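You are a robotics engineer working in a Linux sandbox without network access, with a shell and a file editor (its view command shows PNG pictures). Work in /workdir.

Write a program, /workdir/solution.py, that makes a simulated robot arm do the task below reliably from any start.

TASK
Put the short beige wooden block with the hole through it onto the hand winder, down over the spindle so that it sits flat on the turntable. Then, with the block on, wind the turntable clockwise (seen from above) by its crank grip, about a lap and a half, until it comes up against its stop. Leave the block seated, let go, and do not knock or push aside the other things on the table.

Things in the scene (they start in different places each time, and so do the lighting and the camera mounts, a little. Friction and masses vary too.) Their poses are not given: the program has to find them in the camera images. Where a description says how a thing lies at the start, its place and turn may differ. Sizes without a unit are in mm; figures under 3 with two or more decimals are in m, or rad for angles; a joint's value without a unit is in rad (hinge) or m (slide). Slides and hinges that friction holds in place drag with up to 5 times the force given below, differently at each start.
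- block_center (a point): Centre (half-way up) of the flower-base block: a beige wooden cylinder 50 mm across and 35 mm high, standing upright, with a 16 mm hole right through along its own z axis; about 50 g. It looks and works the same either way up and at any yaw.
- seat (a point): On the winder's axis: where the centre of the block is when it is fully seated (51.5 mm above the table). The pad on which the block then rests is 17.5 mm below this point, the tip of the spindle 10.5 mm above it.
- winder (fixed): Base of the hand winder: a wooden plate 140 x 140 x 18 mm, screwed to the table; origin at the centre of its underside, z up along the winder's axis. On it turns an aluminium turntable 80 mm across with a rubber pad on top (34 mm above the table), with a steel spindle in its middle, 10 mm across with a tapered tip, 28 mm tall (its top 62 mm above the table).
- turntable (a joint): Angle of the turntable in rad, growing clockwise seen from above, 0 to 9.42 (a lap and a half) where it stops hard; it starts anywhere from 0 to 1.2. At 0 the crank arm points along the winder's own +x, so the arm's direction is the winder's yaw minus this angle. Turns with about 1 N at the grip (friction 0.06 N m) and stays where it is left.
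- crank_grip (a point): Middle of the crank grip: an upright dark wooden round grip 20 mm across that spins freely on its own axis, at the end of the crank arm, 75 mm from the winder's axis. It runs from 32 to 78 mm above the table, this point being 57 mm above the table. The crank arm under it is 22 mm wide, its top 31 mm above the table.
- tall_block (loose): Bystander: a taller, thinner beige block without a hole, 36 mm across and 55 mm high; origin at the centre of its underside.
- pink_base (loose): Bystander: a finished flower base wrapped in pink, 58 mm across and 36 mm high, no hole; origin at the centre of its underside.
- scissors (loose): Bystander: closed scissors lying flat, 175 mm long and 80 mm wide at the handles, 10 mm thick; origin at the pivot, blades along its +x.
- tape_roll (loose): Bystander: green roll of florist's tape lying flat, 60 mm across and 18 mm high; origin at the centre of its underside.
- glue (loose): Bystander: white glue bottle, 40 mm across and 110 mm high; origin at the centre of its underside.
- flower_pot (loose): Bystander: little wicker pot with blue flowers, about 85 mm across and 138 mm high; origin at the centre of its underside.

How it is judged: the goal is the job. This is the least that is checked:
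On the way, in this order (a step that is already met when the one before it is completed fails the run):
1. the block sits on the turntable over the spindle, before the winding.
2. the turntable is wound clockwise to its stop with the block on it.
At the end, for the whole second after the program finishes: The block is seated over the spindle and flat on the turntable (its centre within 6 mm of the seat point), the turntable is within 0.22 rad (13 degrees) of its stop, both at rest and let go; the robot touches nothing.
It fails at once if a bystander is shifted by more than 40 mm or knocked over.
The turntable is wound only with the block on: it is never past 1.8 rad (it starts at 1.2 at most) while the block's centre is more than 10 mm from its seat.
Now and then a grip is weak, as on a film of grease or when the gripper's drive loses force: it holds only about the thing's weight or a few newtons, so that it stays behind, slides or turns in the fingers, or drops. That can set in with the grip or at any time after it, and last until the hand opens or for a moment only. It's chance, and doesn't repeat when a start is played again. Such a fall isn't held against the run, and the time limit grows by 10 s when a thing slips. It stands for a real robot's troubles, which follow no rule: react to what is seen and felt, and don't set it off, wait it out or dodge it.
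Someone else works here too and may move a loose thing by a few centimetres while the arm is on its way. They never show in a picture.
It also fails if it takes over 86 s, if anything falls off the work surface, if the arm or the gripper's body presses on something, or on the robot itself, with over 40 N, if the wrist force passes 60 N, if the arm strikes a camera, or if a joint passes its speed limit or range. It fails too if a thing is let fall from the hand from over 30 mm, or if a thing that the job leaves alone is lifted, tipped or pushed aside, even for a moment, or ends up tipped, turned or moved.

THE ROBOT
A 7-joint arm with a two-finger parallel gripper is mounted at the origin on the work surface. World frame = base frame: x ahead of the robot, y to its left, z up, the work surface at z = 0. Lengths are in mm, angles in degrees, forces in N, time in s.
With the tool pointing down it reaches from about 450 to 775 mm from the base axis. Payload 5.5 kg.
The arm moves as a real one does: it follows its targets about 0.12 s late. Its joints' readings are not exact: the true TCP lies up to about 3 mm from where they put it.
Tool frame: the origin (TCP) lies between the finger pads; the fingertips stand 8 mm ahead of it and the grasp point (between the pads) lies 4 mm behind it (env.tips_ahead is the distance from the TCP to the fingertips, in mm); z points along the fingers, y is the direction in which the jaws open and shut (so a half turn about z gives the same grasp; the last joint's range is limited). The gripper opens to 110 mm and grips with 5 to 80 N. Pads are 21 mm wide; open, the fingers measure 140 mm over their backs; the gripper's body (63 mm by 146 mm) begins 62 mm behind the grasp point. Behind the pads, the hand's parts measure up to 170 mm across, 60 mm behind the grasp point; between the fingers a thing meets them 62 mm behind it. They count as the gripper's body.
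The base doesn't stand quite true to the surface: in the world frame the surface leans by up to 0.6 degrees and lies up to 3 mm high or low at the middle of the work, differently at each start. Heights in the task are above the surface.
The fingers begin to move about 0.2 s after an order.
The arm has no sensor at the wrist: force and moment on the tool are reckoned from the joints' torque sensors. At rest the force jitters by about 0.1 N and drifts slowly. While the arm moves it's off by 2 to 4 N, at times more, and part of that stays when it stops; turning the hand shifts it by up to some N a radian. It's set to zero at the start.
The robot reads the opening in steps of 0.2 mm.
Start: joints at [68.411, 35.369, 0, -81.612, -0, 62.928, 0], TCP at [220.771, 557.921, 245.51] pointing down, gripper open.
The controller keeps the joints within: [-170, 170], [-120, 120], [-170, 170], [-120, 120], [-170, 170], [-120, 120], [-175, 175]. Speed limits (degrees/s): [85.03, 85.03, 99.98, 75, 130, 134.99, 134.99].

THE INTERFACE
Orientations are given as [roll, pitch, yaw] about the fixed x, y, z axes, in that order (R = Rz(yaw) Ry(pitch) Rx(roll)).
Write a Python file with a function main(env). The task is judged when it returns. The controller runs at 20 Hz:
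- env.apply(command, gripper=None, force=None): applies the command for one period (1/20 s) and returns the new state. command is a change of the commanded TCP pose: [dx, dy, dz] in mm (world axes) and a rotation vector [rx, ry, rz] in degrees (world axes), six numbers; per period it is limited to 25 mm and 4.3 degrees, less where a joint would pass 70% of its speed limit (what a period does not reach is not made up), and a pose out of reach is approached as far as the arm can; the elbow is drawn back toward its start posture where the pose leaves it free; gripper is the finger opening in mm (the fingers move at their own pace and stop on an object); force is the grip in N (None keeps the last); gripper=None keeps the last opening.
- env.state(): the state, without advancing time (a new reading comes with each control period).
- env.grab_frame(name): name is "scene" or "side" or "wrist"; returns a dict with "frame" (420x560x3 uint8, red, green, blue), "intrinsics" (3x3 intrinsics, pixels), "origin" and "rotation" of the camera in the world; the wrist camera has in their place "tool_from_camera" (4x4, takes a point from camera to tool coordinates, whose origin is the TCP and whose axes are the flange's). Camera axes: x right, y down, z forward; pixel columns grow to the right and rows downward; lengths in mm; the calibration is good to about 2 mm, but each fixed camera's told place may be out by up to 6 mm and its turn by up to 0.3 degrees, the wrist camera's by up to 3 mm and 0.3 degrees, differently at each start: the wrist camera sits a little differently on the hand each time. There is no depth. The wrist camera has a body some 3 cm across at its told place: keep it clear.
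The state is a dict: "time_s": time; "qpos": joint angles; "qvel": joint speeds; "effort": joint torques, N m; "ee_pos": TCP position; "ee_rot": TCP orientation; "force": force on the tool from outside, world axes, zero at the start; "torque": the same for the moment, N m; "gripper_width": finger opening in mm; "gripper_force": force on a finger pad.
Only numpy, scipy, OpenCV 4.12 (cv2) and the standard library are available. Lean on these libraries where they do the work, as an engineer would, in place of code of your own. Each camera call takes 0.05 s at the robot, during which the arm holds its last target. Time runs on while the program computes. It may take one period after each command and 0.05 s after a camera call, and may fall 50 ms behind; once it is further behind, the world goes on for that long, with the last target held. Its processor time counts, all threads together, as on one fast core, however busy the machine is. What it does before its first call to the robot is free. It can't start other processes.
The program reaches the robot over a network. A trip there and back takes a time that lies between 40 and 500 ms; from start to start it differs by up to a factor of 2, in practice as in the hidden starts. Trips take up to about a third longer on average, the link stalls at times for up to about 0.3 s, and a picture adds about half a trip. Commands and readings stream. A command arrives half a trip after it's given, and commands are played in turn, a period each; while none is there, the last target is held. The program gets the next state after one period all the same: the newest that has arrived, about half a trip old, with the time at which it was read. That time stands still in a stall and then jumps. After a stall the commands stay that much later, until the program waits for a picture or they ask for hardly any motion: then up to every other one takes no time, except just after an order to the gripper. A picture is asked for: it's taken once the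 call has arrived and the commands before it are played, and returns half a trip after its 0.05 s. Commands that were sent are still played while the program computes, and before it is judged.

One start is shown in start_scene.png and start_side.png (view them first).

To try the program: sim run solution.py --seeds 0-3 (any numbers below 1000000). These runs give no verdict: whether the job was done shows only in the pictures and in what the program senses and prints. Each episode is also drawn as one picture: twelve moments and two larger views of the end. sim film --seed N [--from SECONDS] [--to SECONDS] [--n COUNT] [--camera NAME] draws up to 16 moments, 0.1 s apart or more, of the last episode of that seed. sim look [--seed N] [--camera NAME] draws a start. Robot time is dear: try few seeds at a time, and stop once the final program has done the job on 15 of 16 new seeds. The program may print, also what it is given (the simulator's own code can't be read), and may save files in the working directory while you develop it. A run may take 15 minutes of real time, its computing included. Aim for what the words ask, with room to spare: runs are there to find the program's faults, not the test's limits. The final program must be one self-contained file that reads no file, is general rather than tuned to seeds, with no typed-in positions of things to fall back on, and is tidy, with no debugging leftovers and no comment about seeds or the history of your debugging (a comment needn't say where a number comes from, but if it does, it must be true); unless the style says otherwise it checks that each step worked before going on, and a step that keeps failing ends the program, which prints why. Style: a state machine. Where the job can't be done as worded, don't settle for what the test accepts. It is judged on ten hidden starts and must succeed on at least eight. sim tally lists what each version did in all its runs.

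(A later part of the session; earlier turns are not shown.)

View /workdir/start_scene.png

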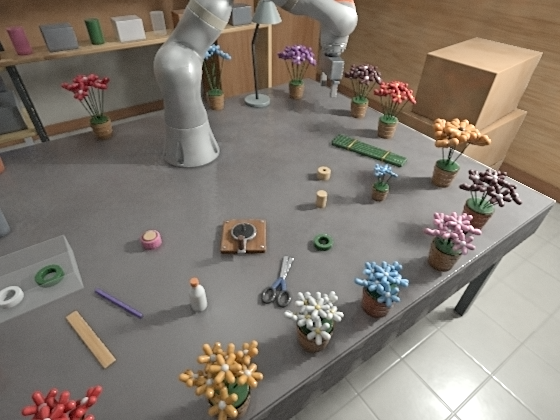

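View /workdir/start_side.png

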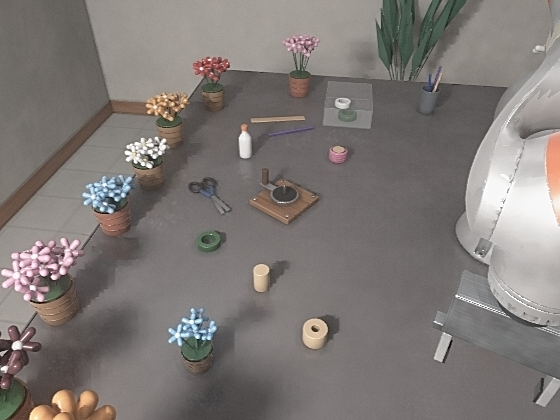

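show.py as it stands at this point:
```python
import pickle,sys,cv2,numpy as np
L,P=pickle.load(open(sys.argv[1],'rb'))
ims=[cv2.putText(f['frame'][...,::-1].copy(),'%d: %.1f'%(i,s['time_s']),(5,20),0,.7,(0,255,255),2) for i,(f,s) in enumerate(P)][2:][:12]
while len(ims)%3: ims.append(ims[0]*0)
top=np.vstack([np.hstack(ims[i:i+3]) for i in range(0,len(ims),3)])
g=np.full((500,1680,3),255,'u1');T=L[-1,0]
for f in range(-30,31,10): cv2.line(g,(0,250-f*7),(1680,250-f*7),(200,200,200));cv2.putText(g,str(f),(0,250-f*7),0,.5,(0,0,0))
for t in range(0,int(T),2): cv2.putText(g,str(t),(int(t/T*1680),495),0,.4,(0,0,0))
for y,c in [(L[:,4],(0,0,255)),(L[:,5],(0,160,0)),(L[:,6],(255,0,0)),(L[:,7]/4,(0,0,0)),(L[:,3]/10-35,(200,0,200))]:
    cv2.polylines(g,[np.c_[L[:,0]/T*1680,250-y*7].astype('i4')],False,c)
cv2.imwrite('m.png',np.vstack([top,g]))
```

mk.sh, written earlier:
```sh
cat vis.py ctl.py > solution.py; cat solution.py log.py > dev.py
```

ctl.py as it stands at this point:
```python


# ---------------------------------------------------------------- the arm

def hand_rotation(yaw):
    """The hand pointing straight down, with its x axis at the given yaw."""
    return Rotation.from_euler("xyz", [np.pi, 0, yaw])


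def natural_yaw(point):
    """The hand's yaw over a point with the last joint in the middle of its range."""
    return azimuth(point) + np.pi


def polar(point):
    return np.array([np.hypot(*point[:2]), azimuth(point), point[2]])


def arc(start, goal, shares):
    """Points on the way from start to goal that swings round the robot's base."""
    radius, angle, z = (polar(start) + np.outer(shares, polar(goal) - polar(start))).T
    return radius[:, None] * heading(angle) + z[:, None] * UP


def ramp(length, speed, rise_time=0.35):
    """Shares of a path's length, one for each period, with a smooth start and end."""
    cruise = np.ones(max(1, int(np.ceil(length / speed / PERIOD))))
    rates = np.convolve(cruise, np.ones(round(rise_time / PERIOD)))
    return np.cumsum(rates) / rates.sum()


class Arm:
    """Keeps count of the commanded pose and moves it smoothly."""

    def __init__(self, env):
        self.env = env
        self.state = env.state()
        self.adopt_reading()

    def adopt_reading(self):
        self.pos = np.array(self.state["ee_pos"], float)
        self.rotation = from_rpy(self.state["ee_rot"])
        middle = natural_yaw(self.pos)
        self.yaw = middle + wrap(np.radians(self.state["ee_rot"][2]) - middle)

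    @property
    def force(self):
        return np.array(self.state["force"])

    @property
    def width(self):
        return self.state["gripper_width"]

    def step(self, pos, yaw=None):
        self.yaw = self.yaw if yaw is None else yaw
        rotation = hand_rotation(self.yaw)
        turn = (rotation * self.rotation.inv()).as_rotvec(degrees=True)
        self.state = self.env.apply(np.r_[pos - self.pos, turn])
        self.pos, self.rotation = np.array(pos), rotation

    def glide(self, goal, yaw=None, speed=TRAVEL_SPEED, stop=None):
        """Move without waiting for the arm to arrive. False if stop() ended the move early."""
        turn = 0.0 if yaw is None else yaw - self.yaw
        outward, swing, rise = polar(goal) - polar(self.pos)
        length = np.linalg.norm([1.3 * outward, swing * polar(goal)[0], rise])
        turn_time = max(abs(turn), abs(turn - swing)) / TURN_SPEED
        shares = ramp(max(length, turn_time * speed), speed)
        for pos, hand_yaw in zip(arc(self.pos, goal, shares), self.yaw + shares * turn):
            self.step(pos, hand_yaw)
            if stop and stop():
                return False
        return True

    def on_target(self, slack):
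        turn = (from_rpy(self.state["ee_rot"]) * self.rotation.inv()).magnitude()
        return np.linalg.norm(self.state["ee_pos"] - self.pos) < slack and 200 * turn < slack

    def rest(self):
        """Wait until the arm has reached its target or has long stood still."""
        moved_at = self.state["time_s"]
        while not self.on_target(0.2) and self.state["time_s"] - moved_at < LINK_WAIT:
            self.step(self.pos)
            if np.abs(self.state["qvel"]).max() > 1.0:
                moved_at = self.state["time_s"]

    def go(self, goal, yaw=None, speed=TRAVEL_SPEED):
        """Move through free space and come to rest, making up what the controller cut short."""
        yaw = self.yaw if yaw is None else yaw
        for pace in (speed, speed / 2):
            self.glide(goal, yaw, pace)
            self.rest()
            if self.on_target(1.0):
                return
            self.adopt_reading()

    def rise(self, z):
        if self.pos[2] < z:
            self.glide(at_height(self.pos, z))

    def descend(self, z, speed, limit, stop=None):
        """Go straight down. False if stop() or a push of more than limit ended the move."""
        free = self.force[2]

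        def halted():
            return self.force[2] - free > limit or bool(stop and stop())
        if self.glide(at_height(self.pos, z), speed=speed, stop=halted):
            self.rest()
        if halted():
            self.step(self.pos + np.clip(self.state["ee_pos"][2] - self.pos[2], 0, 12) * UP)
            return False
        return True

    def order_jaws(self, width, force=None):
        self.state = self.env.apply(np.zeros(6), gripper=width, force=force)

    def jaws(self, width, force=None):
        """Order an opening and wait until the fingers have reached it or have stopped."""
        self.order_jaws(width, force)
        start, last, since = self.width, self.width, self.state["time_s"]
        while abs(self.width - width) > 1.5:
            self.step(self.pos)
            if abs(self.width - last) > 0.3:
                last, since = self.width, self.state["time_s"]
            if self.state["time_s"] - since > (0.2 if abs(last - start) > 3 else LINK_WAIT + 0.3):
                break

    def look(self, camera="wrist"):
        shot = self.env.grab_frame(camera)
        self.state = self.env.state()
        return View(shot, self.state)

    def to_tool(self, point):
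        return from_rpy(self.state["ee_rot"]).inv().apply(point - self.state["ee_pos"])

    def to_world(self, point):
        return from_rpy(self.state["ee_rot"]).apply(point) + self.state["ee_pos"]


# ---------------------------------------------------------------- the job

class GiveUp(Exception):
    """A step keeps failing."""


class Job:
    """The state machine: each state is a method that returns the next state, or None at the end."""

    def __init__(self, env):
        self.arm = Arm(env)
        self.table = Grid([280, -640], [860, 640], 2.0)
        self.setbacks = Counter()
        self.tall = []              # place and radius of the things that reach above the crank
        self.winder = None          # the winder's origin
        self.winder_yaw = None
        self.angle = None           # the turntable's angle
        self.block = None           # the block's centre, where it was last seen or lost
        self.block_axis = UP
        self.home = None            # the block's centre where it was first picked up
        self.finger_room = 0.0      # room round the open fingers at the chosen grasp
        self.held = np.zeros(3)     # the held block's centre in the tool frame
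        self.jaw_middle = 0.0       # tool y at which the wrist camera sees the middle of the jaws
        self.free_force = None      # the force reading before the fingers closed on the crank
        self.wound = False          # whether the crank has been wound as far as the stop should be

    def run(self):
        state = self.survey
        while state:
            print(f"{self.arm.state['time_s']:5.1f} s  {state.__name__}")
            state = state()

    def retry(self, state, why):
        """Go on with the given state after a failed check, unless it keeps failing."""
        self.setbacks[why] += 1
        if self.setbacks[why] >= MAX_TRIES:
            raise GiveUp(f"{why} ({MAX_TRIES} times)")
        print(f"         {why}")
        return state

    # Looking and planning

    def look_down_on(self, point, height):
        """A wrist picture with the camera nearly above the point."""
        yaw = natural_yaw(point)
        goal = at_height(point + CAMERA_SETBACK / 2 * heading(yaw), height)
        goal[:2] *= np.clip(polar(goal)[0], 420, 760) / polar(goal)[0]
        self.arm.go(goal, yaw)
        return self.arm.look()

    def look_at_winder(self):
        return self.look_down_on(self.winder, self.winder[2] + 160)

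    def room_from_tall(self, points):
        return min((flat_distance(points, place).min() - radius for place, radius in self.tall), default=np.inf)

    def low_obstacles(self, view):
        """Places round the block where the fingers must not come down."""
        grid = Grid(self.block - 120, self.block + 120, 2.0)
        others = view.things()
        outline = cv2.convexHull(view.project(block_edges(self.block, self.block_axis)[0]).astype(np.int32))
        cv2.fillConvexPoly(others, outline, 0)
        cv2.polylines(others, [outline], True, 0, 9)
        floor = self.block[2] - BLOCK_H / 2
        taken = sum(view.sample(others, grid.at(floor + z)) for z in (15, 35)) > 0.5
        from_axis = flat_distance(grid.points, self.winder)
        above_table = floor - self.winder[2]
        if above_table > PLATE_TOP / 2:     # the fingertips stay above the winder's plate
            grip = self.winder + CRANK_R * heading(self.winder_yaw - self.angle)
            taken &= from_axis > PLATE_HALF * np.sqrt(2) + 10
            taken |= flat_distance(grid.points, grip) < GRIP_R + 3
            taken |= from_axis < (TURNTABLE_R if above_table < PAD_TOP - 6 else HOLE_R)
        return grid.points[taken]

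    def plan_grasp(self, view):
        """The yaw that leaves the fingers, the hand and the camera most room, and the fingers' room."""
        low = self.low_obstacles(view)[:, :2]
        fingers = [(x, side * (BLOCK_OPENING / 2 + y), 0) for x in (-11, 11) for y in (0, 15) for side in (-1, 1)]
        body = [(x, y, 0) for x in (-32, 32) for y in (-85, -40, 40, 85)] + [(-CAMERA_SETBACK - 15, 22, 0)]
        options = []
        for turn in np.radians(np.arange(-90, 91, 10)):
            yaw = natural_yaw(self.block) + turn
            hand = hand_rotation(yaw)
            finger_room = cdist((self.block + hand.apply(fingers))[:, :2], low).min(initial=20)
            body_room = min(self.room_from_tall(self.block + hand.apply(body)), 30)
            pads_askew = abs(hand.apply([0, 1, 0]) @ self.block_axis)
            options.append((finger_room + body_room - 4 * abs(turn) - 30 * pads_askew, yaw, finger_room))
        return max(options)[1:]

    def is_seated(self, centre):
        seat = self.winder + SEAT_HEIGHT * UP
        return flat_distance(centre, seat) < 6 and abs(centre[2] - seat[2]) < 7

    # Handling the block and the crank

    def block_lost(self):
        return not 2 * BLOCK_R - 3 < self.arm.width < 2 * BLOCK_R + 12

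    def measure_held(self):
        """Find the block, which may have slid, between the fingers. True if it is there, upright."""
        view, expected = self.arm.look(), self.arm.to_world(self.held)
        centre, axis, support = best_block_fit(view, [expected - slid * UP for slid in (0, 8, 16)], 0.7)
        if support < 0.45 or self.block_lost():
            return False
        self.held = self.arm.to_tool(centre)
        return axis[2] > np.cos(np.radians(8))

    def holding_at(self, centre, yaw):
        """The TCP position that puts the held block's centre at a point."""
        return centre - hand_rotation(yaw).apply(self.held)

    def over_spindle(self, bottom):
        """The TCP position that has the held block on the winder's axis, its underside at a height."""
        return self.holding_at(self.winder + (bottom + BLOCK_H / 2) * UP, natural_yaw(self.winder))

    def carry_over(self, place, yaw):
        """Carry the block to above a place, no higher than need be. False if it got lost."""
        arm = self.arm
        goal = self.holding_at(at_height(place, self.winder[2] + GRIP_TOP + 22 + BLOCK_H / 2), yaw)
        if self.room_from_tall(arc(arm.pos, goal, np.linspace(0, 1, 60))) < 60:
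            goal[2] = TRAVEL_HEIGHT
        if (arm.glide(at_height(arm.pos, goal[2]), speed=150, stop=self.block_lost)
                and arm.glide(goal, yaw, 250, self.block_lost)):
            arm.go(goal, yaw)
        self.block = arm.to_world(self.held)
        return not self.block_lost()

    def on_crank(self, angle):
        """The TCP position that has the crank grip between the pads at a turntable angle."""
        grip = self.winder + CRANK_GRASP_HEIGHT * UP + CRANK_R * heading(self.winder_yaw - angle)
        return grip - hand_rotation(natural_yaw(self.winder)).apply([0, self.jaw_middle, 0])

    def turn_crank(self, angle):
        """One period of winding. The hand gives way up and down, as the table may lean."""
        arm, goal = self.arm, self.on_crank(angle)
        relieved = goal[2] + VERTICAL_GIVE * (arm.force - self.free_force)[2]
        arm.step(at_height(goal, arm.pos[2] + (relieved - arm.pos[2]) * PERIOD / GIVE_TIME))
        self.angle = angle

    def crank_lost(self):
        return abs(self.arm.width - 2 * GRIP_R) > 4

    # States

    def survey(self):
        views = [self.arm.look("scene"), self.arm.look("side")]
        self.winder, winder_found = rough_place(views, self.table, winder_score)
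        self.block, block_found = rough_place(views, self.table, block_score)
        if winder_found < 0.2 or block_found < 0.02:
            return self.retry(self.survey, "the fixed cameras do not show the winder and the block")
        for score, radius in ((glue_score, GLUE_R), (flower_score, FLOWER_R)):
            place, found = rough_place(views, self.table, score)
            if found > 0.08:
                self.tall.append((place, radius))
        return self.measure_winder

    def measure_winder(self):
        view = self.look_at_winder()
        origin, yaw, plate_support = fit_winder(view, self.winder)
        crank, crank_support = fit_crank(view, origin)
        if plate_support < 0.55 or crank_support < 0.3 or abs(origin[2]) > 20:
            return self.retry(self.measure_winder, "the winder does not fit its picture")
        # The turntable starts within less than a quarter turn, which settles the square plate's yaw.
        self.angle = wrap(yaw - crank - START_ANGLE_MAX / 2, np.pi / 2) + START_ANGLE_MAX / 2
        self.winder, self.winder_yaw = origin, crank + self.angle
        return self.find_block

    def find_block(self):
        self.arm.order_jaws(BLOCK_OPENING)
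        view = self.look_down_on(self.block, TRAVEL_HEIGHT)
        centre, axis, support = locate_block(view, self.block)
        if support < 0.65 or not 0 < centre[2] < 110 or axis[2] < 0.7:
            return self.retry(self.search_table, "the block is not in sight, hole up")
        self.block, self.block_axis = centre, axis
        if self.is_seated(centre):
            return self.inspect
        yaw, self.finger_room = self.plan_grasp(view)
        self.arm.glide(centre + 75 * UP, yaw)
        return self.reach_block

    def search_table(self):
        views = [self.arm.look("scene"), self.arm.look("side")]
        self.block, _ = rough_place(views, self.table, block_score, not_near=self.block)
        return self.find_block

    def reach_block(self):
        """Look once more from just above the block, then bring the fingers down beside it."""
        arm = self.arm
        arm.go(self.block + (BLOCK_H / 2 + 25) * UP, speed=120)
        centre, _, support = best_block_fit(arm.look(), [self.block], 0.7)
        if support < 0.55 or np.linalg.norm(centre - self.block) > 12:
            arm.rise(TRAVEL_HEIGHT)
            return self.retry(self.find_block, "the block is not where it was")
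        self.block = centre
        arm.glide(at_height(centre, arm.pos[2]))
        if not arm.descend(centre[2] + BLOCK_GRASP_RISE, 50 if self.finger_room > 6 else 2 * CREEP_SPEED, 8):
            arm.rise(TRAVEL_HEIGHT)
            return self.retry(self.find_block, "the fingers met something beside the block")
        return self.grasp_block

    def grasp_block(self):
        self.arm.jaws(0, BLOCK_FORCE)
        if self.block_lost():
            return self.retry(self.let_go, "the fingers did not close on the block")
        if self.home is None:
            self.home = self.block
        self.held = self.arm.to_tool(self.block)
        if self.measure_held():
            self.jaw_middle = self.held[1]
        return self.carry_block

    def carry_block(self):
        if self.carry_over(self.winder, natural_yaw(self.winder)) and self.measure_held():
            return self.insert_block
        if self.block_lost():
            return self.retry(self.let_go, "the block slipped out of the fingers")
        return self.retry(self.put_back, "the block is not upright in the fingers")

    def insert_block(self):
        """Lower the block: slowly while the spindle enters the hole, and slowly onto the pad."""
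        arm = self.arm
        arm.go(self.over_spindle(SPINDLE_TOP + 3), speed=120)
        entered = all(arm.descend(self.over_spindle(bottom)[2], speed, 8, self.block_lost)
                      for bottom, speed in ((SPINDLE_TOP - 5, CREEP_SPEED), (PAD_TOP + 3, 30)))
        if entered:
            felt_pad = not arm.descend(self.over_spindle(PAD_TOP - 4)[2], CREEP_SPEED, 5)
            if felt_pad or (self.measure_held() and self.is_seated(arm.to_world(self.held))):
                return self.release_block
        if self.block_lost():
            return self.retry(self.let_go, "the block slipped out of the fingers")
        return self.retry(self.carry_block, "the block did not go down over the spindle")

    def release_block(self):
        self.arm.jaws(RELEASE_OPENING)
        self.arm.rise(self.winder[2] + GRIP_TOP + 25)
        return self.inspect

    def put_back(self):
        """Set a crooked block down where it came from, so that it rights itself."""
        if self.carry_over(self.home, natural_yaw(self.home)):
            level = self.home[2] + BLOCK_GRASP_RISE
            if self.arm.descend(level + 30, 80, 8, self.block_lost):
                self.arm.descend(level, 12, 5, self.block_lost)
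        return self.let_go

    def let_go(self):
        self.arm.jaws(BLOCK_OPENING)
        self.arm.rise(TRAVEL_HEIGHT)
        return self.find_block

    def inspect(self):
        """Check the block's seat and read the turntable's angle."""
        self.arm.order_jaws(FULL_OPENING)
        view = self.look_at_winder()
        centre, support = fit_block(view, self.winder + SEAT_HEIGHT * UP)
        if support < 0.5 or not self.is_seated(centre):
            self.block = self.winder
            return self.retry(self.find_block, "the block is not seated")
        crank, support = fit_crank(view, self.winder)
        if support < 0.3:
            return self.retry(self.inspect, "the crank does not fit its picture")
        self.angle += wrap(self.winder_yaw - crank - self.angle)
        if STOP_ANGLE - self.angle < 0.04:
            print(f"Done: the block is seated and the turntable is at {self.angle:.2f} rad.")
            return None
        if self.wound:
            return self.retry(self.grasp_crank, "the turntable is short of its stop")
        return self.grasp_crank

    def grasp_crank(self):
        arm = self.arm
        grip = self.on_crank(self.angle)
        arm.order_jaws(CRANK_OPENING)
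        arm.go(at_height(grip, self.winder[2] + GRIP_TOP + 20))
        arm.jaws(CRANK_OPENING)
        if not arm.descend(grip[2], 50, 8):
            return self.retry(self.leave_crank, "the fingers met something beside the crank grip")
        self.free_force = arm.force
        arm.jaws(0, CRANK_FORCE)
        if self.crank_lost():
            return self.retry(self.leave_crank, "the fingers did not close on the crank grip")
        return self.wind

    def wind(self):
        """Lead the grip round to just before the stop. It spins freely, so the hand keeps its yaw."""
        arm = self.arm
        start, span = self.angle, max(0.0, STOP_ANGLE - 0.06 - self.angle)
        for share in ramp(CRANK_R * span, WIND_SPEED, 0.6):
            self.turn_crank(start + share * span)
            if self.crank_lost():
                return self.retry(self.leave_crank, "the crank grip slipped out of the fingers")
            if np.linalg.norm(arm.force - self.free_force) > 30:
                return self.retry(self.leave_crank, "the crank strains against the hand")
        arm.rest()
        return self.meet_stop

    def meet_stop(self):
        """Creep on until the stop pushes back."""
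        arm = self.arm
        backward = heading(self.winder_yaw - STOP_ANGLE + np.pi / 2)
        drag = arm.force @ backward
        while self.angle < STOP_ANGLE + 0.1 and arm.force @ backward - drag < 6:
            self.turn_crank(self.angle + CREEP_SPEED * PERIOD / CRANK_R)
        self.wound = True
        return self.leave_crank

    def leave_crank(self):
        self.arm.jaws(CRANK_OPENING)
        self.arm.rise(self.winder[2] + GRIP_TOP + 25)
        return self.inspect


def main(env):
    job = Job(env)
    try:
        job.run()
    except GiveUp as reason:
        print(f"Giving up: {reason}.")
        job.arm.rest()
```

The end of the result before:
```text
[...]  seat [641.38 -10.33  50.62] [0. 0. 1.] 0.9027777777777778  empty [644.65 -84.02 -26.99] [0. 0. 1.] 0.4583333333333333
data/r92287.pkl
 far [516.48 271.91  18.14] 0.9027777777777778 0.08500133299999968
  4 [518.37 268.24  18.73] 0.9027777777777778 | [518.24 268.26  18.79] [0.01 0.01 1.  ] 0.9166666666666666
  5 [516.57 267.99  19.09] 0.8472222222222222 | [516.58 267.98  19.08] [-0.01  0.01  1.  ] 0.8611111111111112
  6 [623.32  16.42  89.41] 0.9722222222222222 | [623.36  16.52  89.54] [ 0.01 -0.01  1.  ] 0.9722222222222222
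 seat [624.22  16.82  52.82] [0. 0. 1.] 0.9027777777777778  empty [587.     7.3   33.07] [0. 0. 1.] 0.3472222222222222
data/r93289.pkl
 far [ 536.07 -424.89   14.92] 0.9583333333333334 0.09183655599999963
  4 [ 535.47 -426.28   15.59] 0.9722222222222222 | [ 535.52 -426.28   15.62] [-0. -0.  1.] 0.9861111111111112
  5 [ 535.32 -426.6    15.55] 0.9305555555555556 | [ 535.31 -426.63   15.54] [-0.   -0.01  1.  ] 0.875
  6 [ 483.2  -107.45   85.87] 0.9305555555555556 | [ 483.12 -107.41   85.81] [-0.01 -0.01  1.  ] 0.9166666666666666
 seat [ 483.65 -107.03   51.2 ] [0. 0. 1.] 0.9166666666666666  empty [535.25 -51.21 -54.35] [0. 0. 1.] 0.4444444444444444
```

```bash
cd /workdir; sed -i 's/not 0 < centre\[2\] < 110/not 5 < centre[2] < 110/' ctl.py; sh mk.sh; sim run dev.py --seeds 6-11 | grep -v drawn
```

```text
seed 6: ran (44.88 s, 0.65 s of it while the program computed)
  peaks (forces smoothed over 0.04 s; joint_speed as a share of its limit): {'wrist_N': 23.08, 'joint_speed': 0.37}
  printed:
      0.0 s  survey
      0.4 s  measure_winder
               fit_winder [ 528.96 -205.16    6.57] -0.44 0.97
               fit_crank 4.78 0.65
      4.9 s  find_block
               best_block_fit [522.34 166.75  21.99] [0. 0. 1.] 0.88
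               grasp turn 0 room 20
      7.8 s  reach_block
               best_block_fit [522.29 166.6   22.96] [0. 0. 1.] 0.93
     10.7 s  grasp_block
               best_block_fit [522.51 165.67  23.1 ] [0. 0. 1.] 0.85
     11.6 s  carry_block
               best_block_fit [ 528.99 -205.09  124.05] [0. 0. 1.] 0.88
     15.3 s  insert_block
     21.8 s  release_block
     22.9 s  inspect
               fit_crank 4.79 0.84
     24.2 s  grasp_crank
     27.5 s  wind
     39.7 s  meet_stop
     41.2 s  leave_crank
     42.3 s  inspect
               fit_crank 2.71 0.84
    Done: the block is seated and the turntable is at 9.42 rad.
    data/r90478.pkl
seed 7: ran (44.2 s, 0.71 s of it while the program computed)
  peaks (forces smoothed over 0.04 s; joint_speed as a share of its limit): {'wrist_N': 20.52, 'joint_speed': 0.35}
  printed:
      0.0 s  survey
      0.5 s  measure_winder
               fit_winder [560.64   5.68   3.46] -0.53 0.85
               fit_crank 4.93 0.65
      4.2 s  find_block
               best_block_fit [ 484.15 -299.41   16.26] [0. 0. 1.] 0.89
               grasp turn 0 room 20
      7.2 s  reach_block
               best_block_fit [ 484.48 -299.26   16.78] [0. 0. 1.] 0.93
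     10.1 s  grasp_block
               best_block_fit [ 484.89 -298.42   17.05] [0. 0. 1.] 0.9
     11.2 s  carry_block
               best_block_fit [561.04   5.49 121.17] [0. 0. 1.] 0.89
     14.9 s  insert_block
     21.1 s  release_block
     22.0 s  inspect
               fit_crank 4.93 0.95
     23.5 s  grasp_crank
     27.0 s  wind
     38.8 s  meet_stop
     40.5 s  leave_crank
     41.5 s  inspect
               fit_crank 2.61 0.86
    Done: the block is seated and the turntable is at 9.43 rad.
    data/r73442.pkl
seed 8: ran (46.73 s, 0.72 s of it while the program computed)
  peaks (forces smoothed over 0.04 s; joint_speed as a share of its limit): {'wrist_N': 24.71, 'joint_speed': 0.43}; upsets: ['block was moved 16 mm at 5.4 s']
  printed:
      0.0 s  survey
      0.5 s  measure_winder
               fit_winder [481.43   6.26   2.65] 0.65 0.97
               fit_crank 0.27 0.8
      3.9 s  find_block
               best_block_fit [583.53 272.55  18.91] [0. 0. 1.] 0.97
               grasp turn 0 room 20
      6.9 s  reach_block
               best_block_fit [582.81 272.5   18.09] [0. 0. 1.] 0.93
      9.8 s  grasp_block
               best_block_fit [582.51 273.35  18.36] [0. 0. 1.] 0.92
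     10.8 s  carry_block
               best_block_fit [481.87   6.25 120.88] [0. 0. 1.] 0.93
     14.3 s  insert_block
     20.8 s  release_block
     22.0 s  inspect
               fit_crank 0.27 0.87
     23.4 s  grasp_crank
     26.9 s  wind
     40.0 s  meet_stop
     41.6 s  leave_crank
     42.6 s  inspect
               fit_crank 3.8 0.95
    Done: the block is seated and the turntable is at 9.42 rad.
    data/r18992.pkl
seed 9: ran (43.17 s, 0.72 s of it while the program computed)
  peaks (forces smoothed over 0.04 s; joint_speed as a share of its limit): {'wrist_N': 18.57, 'joint_speed': 0.54}; upsets: ['block was moved 22 mm at 2.6 s']
  printed:
      0.0 s  survey
      0.4 s  measure_winder
               fit_winder [594.44 -72.94   3.64] 0.68 0.93
               fit_crank 6.03 0.84
      4.2 s  find_block
               best_block_fit [499.42 179.96  18.12] [0. 0. 1.] 0.96
               grasp turn 0 room 20
      6.8 s  reach_block
               best_block_fit [498.59 179.64  17.79] [0. 0. 1.] 0.99
      9.6 s  grasp_block
               best_block_fit [498.46 178.28  17.88] [0. 0. 1.] 0.9
     10.5 s  carry_block
               best_block_fit [594.6  -73.12 121.3 ] [0. 0. 1.] 0.88
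     13.8 s  insert_block
     20.1 s  release_block
     21.1 s  inspect
               fit_crank 6.02 0.84
     22.4 s  grasp_crank
     25.8 s  wind
     38.2 s  meet_stop
     39.6 s  leave_crank
     40.6 s  inspect
               fit_crank 3.84 0.73
    Done: the block is seated and the turntable is at 9.41 rad.
    data/r95884.pkl
seed 10: ran (45.87 s, 0.72 s of it while the program computed)
  peaks (forces smoothed over 0.04 s; joint_speed as a share of its limit): {'wrist_N': 21.23, 'joint_speed': 0.42}
  printed:
      0.0 s  survey
      0.5 s  measure_winder
               fit_winder [ 594.37 -135.26    0.98] 0.58 0.97
               fit_crank 4.98 0.92
      4.8 s  find_block
               best_block_fit [531.16 288.03  20.28] [0. 0. 1.] 0.88
               grasp turn 0 room 20
      8.4 s  reach_block
               best_block_fit [530.86 287.13  19.06] [0. 0. 1.] 0.97
     11.4 s  grasp_block
               best_block_fit [530.   288.67  19.48] [0. 0. 1.] 0.86
     12.4 s  carry_block
               best_block_fit [ 594.48 -135.11  118.8 ] [0. 0. 1.] 0.79
     16.4 s  insert_block
     22.6 s  release_block
     23.6 s  inspect
               fit_crank 4.98 0.92
     24.9 s  grasp_crank
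     28.4 s  wind
     40.8 s  meet_stop
     42.2 s  leave_crank
     43.2 s  inspect
               fit_crank 2.16 0.84
    Done: the block is seated and the turntable is at 9.42 rad.
    data/r91633.pkl
seed 11: ran (43.74 s, 0.77 s of it while the program computed)
  peaks (forces smoothed over 0.04 s; joint_speed as a share of its limit): {'wrist_N': 20.78, 'joint_speed': 0.33}
  printed:
      0.0 s  survey
      0.4 s  measure_winder
               fit_winder [500.1  -16.03  -1.45] -0.12 0.97
               fit_crank 4.08 0.51
      3.6 s  find_block
               best_block_fit [ 561.48 -319.2    15.21] [0. 0. 1.] 0.92
               grasp turn 0 room 20
      6.9 s  reach_block
               best_block_fit [ 561.64 -318.68   15.55] [0. 0. 1.] 0.9
      9.6 s  grasp_block
               best_block_fit [ 561.04 -319.5    15.81] [0. 0. 1.] 0.89
     10.5 s  carry_block
               best_block_fit [500.36 -15.95 116.31] [0. 0. 1.] 0.9
     13.7 s  insert_block
     20.0 s  release_block
     21.0 s  inspect
               fit_crank 4.09 0.84
     22.2 s  grasp_crank
     25.4 s  wind
     38.3 s  meet_stop
     39.9 s  leave_crank
     41.0 s  inspect
               fit_crank 1.45 0.89
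    Done: the block is seated and the turntable is at 9.43 rad.
    data/r74475.pkl
6 run
```

```bash
cd /workdir; cat > fault.py <<'E'

_J=[];_ji=Job.__init__
def _ji2(s,e): _ji(s,e); _J.append(s)
Job.__init__=_ji2
_ap=_Env.apply; _F={'left':0,'done':set()}
def _ap2(s,c,**k):
    import sys
    j=_J[0]; names=[];f=sys._getframe()
    while f: names.append(f.f_code.co_name); f=f.f_back
    d=flat_distance(j.arm.pos,j.winder) if j.winder is not None else 0
    T={'stay':'carry_block' in names,'mid':'carry_block' in names and d<170,'edge':'carry_block' in names and d<EDGE,
       'insert':'insert_block' in names and j.arm.pos[2]-j.winder[2]<84,'crank':'wind' in names and j.angle>CRANKAT}
    for n in FAULTS:
        if n not in _F['done'] and T[n]:
            _F['done'].add(n);_F['left']=14;k=dict(gripper=60 if n!='crank' else 50);print('   INJECT',n,j.arm.state['time_s'])
            return _ap(s,c,**k)
    if _F['left']:
        _F['left']-=1
        if 'gripper' in k:_F['left']=0
        elif _F['left']==0:k=dict(gripper=0)
    return _ap(s,c,**k)
_Env.apply=_ap2
E
f(){ (cat dev.py; echo "FAULTS=$2;EDGE=$3;CRANKAT=$4"; cat fault.py) > fdev.py; sim run fdev.py --seeds $1 | grep -v fit_; }
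f 12 "['stay','crank']" 0 4; f 13 "['mid']" 0 0; f 14 "['edge']" 130 0;  f 15 "['insert']" 0 0
```

```text
seed 12: ran (58.53 s, 0.97 s of it while the program computed)
  peaks (forces smoothed over 0.04 s; joint_speed as a share of its limit): {'wrist_N': 22.08, 'joint_speed': 0.4}
  printed:
      0.0 s  survey
      0.5 s  measure_winder
      4.0 s  find_block
               best_block_fit [502.89 331.95  20.02] [0. 0. 1.] 0.9
               grasp turn 0 room 20
      6.7 s  reach_block
               best_block_fit [502.48 331.34  19.16] [0. 0. 1.] 1.0
      9.7 s  grasp_block
               best_block_fit [502.44 331.35  19.52] [0. 0. 1.] 0.96
     10.5 s  carry_block
       INJECT stay 10.5333
             the block slipped out of the fingers
     11.7 s  let_go
     12.9 s  find_block
               best_block_fit [502.81 332.15  19.82] [0. 0. 1.] 0.92
               grasp turn 0 room 20
     14.8 s  reach_block
               best_block_fit [502.43 331.85  19.52] [0. 0. 1.] 1.0
     17.7 s  grasp_block
               best_block_fit [502.24 331.79  19.52] [0. 0. 1.] 0.96
     18.7 s  carry_block
               best_block_fit [546.14  62.89 121.79] [0. 0. 1.] 0.89
     21.7 s  insert_block
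     27.8 s  release_block
     28.8 s  inspect
     30.2 s  grasp_crank
     33.7 s  wind
       INJECT crank 38.7
             the crank grip slipped out of the fingers
     39.2 s  leave_crank
     39.9 s  inspect
     41.5 s  grasp_crank
     44.9 s  wind
     53.3 s  meet_stop
     54.9 s  leave_crank
     55.9 s  inspect
    Done: the block is seated and the turntable is at 9.43 rad.
    data/r83950.pkl
seed 12 drawn, picture: /workdir/pics/film_17_12.png
1 run
seed 13: ran (28.26 s, 1.57 s of it while the program computed)
  peaks (forces smoothed over 0.04 s; joint_speed as a share of its limit): {'wrist_N': 3.47, 'joint_speed': 0.51}; upsets: ['block was moved 32 mm at 1.6 s']
  printed:
      0.0 s  survey
      0.5 s  measure_winder
      4.1 s  find_block
               best_block_fit [318.36 293.    21.74] [0. 0. 1.] 0.99
               grasp turn 0 room 20
      7.2 s  reach_block
               best_block_fit [317.39 292.52  21.02] [0. 0. 1.] 1.0
     10.3 s  grasp_block
               best_block_fit [318.24 291.16  21.59] [0. 0. 1.] 0.99
     11.2 s  carry_block
       INJECT mid 13.85
             the block slipped out of the fingers
     15.3 s  let_go
     16.7 s  find_block
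               best_block_fit [558.99 122.77  32.2 ] [0. 0. 1.] 0.29
             the block is not in sight, hole up
     18.2 s  search_table
     19.0 s  find_block
             the block is not in sight, hole up
     21.3 s  search_table
     21.9 s  find_block
               best_block_fit [616.25 -21.02  50.56] [0. 0. 1.] 0.32
             the block is not in sight, hole up
     24.1 s  search_table
     24.9 s  find_block
    Giving up: the block is not in sight, hole up (4 times).
    data/r11867.pkl
seed 13 drawn, picture: /workdir/pics/film_18_13.png
1 run
seed 14: ran (25.53 s, 2.89 s of it while the program computed)
  peaks (forces smoothed over 0.04 s; joint_speed as a share of its limit): {'wrist_N': 2.11, 'joint_speed': 0.35}
  printed:
      0.0 s  survey
      0.4 s  measure_winder
      4.4 s  find_block
               best_block_fit [542.95 186.    17.89] [0. 0. 1.] 0.96
               grasp turn -10 room 20
      7.2 s  reach_block
               best_block_fit [542.22 186.    17.79] [0. 0. 1.] 0.97
     10.2 s  grasp_block
               best_block_fit [542.05 185.28  17.91] [0. 0. 1.] 0.92
     11.1 s  carry_block
       INJECT edge 13.2
               best_block_fit [ 598.72 -139.64  114.16] [0. 0. 1.] 0.21
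             the block slipped out of the fingers
     14.4 s  let_go
     15.9 s  find_block
               best_block_fit [643.91 -31.09  48.  ] [0. 0. 1.] 0.19
             the block is not in sight, hole up
     17.3 s  search_table
     18.1 s  find_block
               best_block_fit [ 667.17 -121.61  107.37] [0. 0. 1.] 0.28
             the block is not in sight, hole up
     19.4 s  search_table
     20.2 s  find_block
               best_block_fit [644.77 -35.38  54.77] [0. 0. 1.] 0.21
             the block is not in sight, hole up
     21.8 s  search_table
     22.5 s  find_block
               best_block_fit [ 488.3  -291.78 -179.01] [-0.36 -0.72  0.59] 0.88
    Giving up: the block is not in sight, hole up (4 times).
    data/r97931.pkl
seed 14 drawn, picture: /workdir/pics/film_19_14.png
1 run
seed 15: ran (41.4 s, 0.81 s of it while the program computed)
  peaks (forces smoothed over 0.04 s; joint_speed as a share of its limit): {'wrist_N': 25.22, 'joint_speed': 0.35}
  printed:
      0.0 s  survey
      0.4 s  measure_winder
      4.2 s  find_block
               best_block_fit [582.02 187.03  18.81] [0. 0. 1.] 1.0
               grasp turn 0 room 20
      6.6 s  reach_block
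               best_block_fit [582.   186.92  18.26] [0. 0. 1.] 1.0
     10.1 s  grasp_block
               best_block_fit [580.73 189.37  18.4 ] [0. 0. 1.] 0.94
     10.9 s  carry_block
               best_block_fit [645.26   8.68 118.73] [0. 0. 1.] 0.92
     13.8 s  insert_block
       INJECT insert 15.0667
             the block slipped out of the fingers
     16.2 s  let_go
     17.6 s  find_block
               best_block_fit [645.99  11.34  54.34] [0. 0. 1.] 0.97
     18.7 s  inspect
     19.8 s  grasp_crank
     22.9 s  wind
     36.0 s  meet_stop
     37.5 s  leave_crank
     38.6 s  inspect
    Done: the block is seated and the turntable is at 9.42 rad.
    data/r83446.pkl
seed 15 drawn, picture: /workdir/pics/film_20_15.png
1 run
```

```bash
cd /workdir; python3 show.py data/r11867.pkl; cp m.png m2.png; python3 show.py data/r97931.pkl; sim film --seed 13 --from 13.7 --to 15.5 --n 12 --camera side
```

View /workdir/m2.png

View /workdir/m.png

```text
picture: /workdir/pics/part_0_13.png
```

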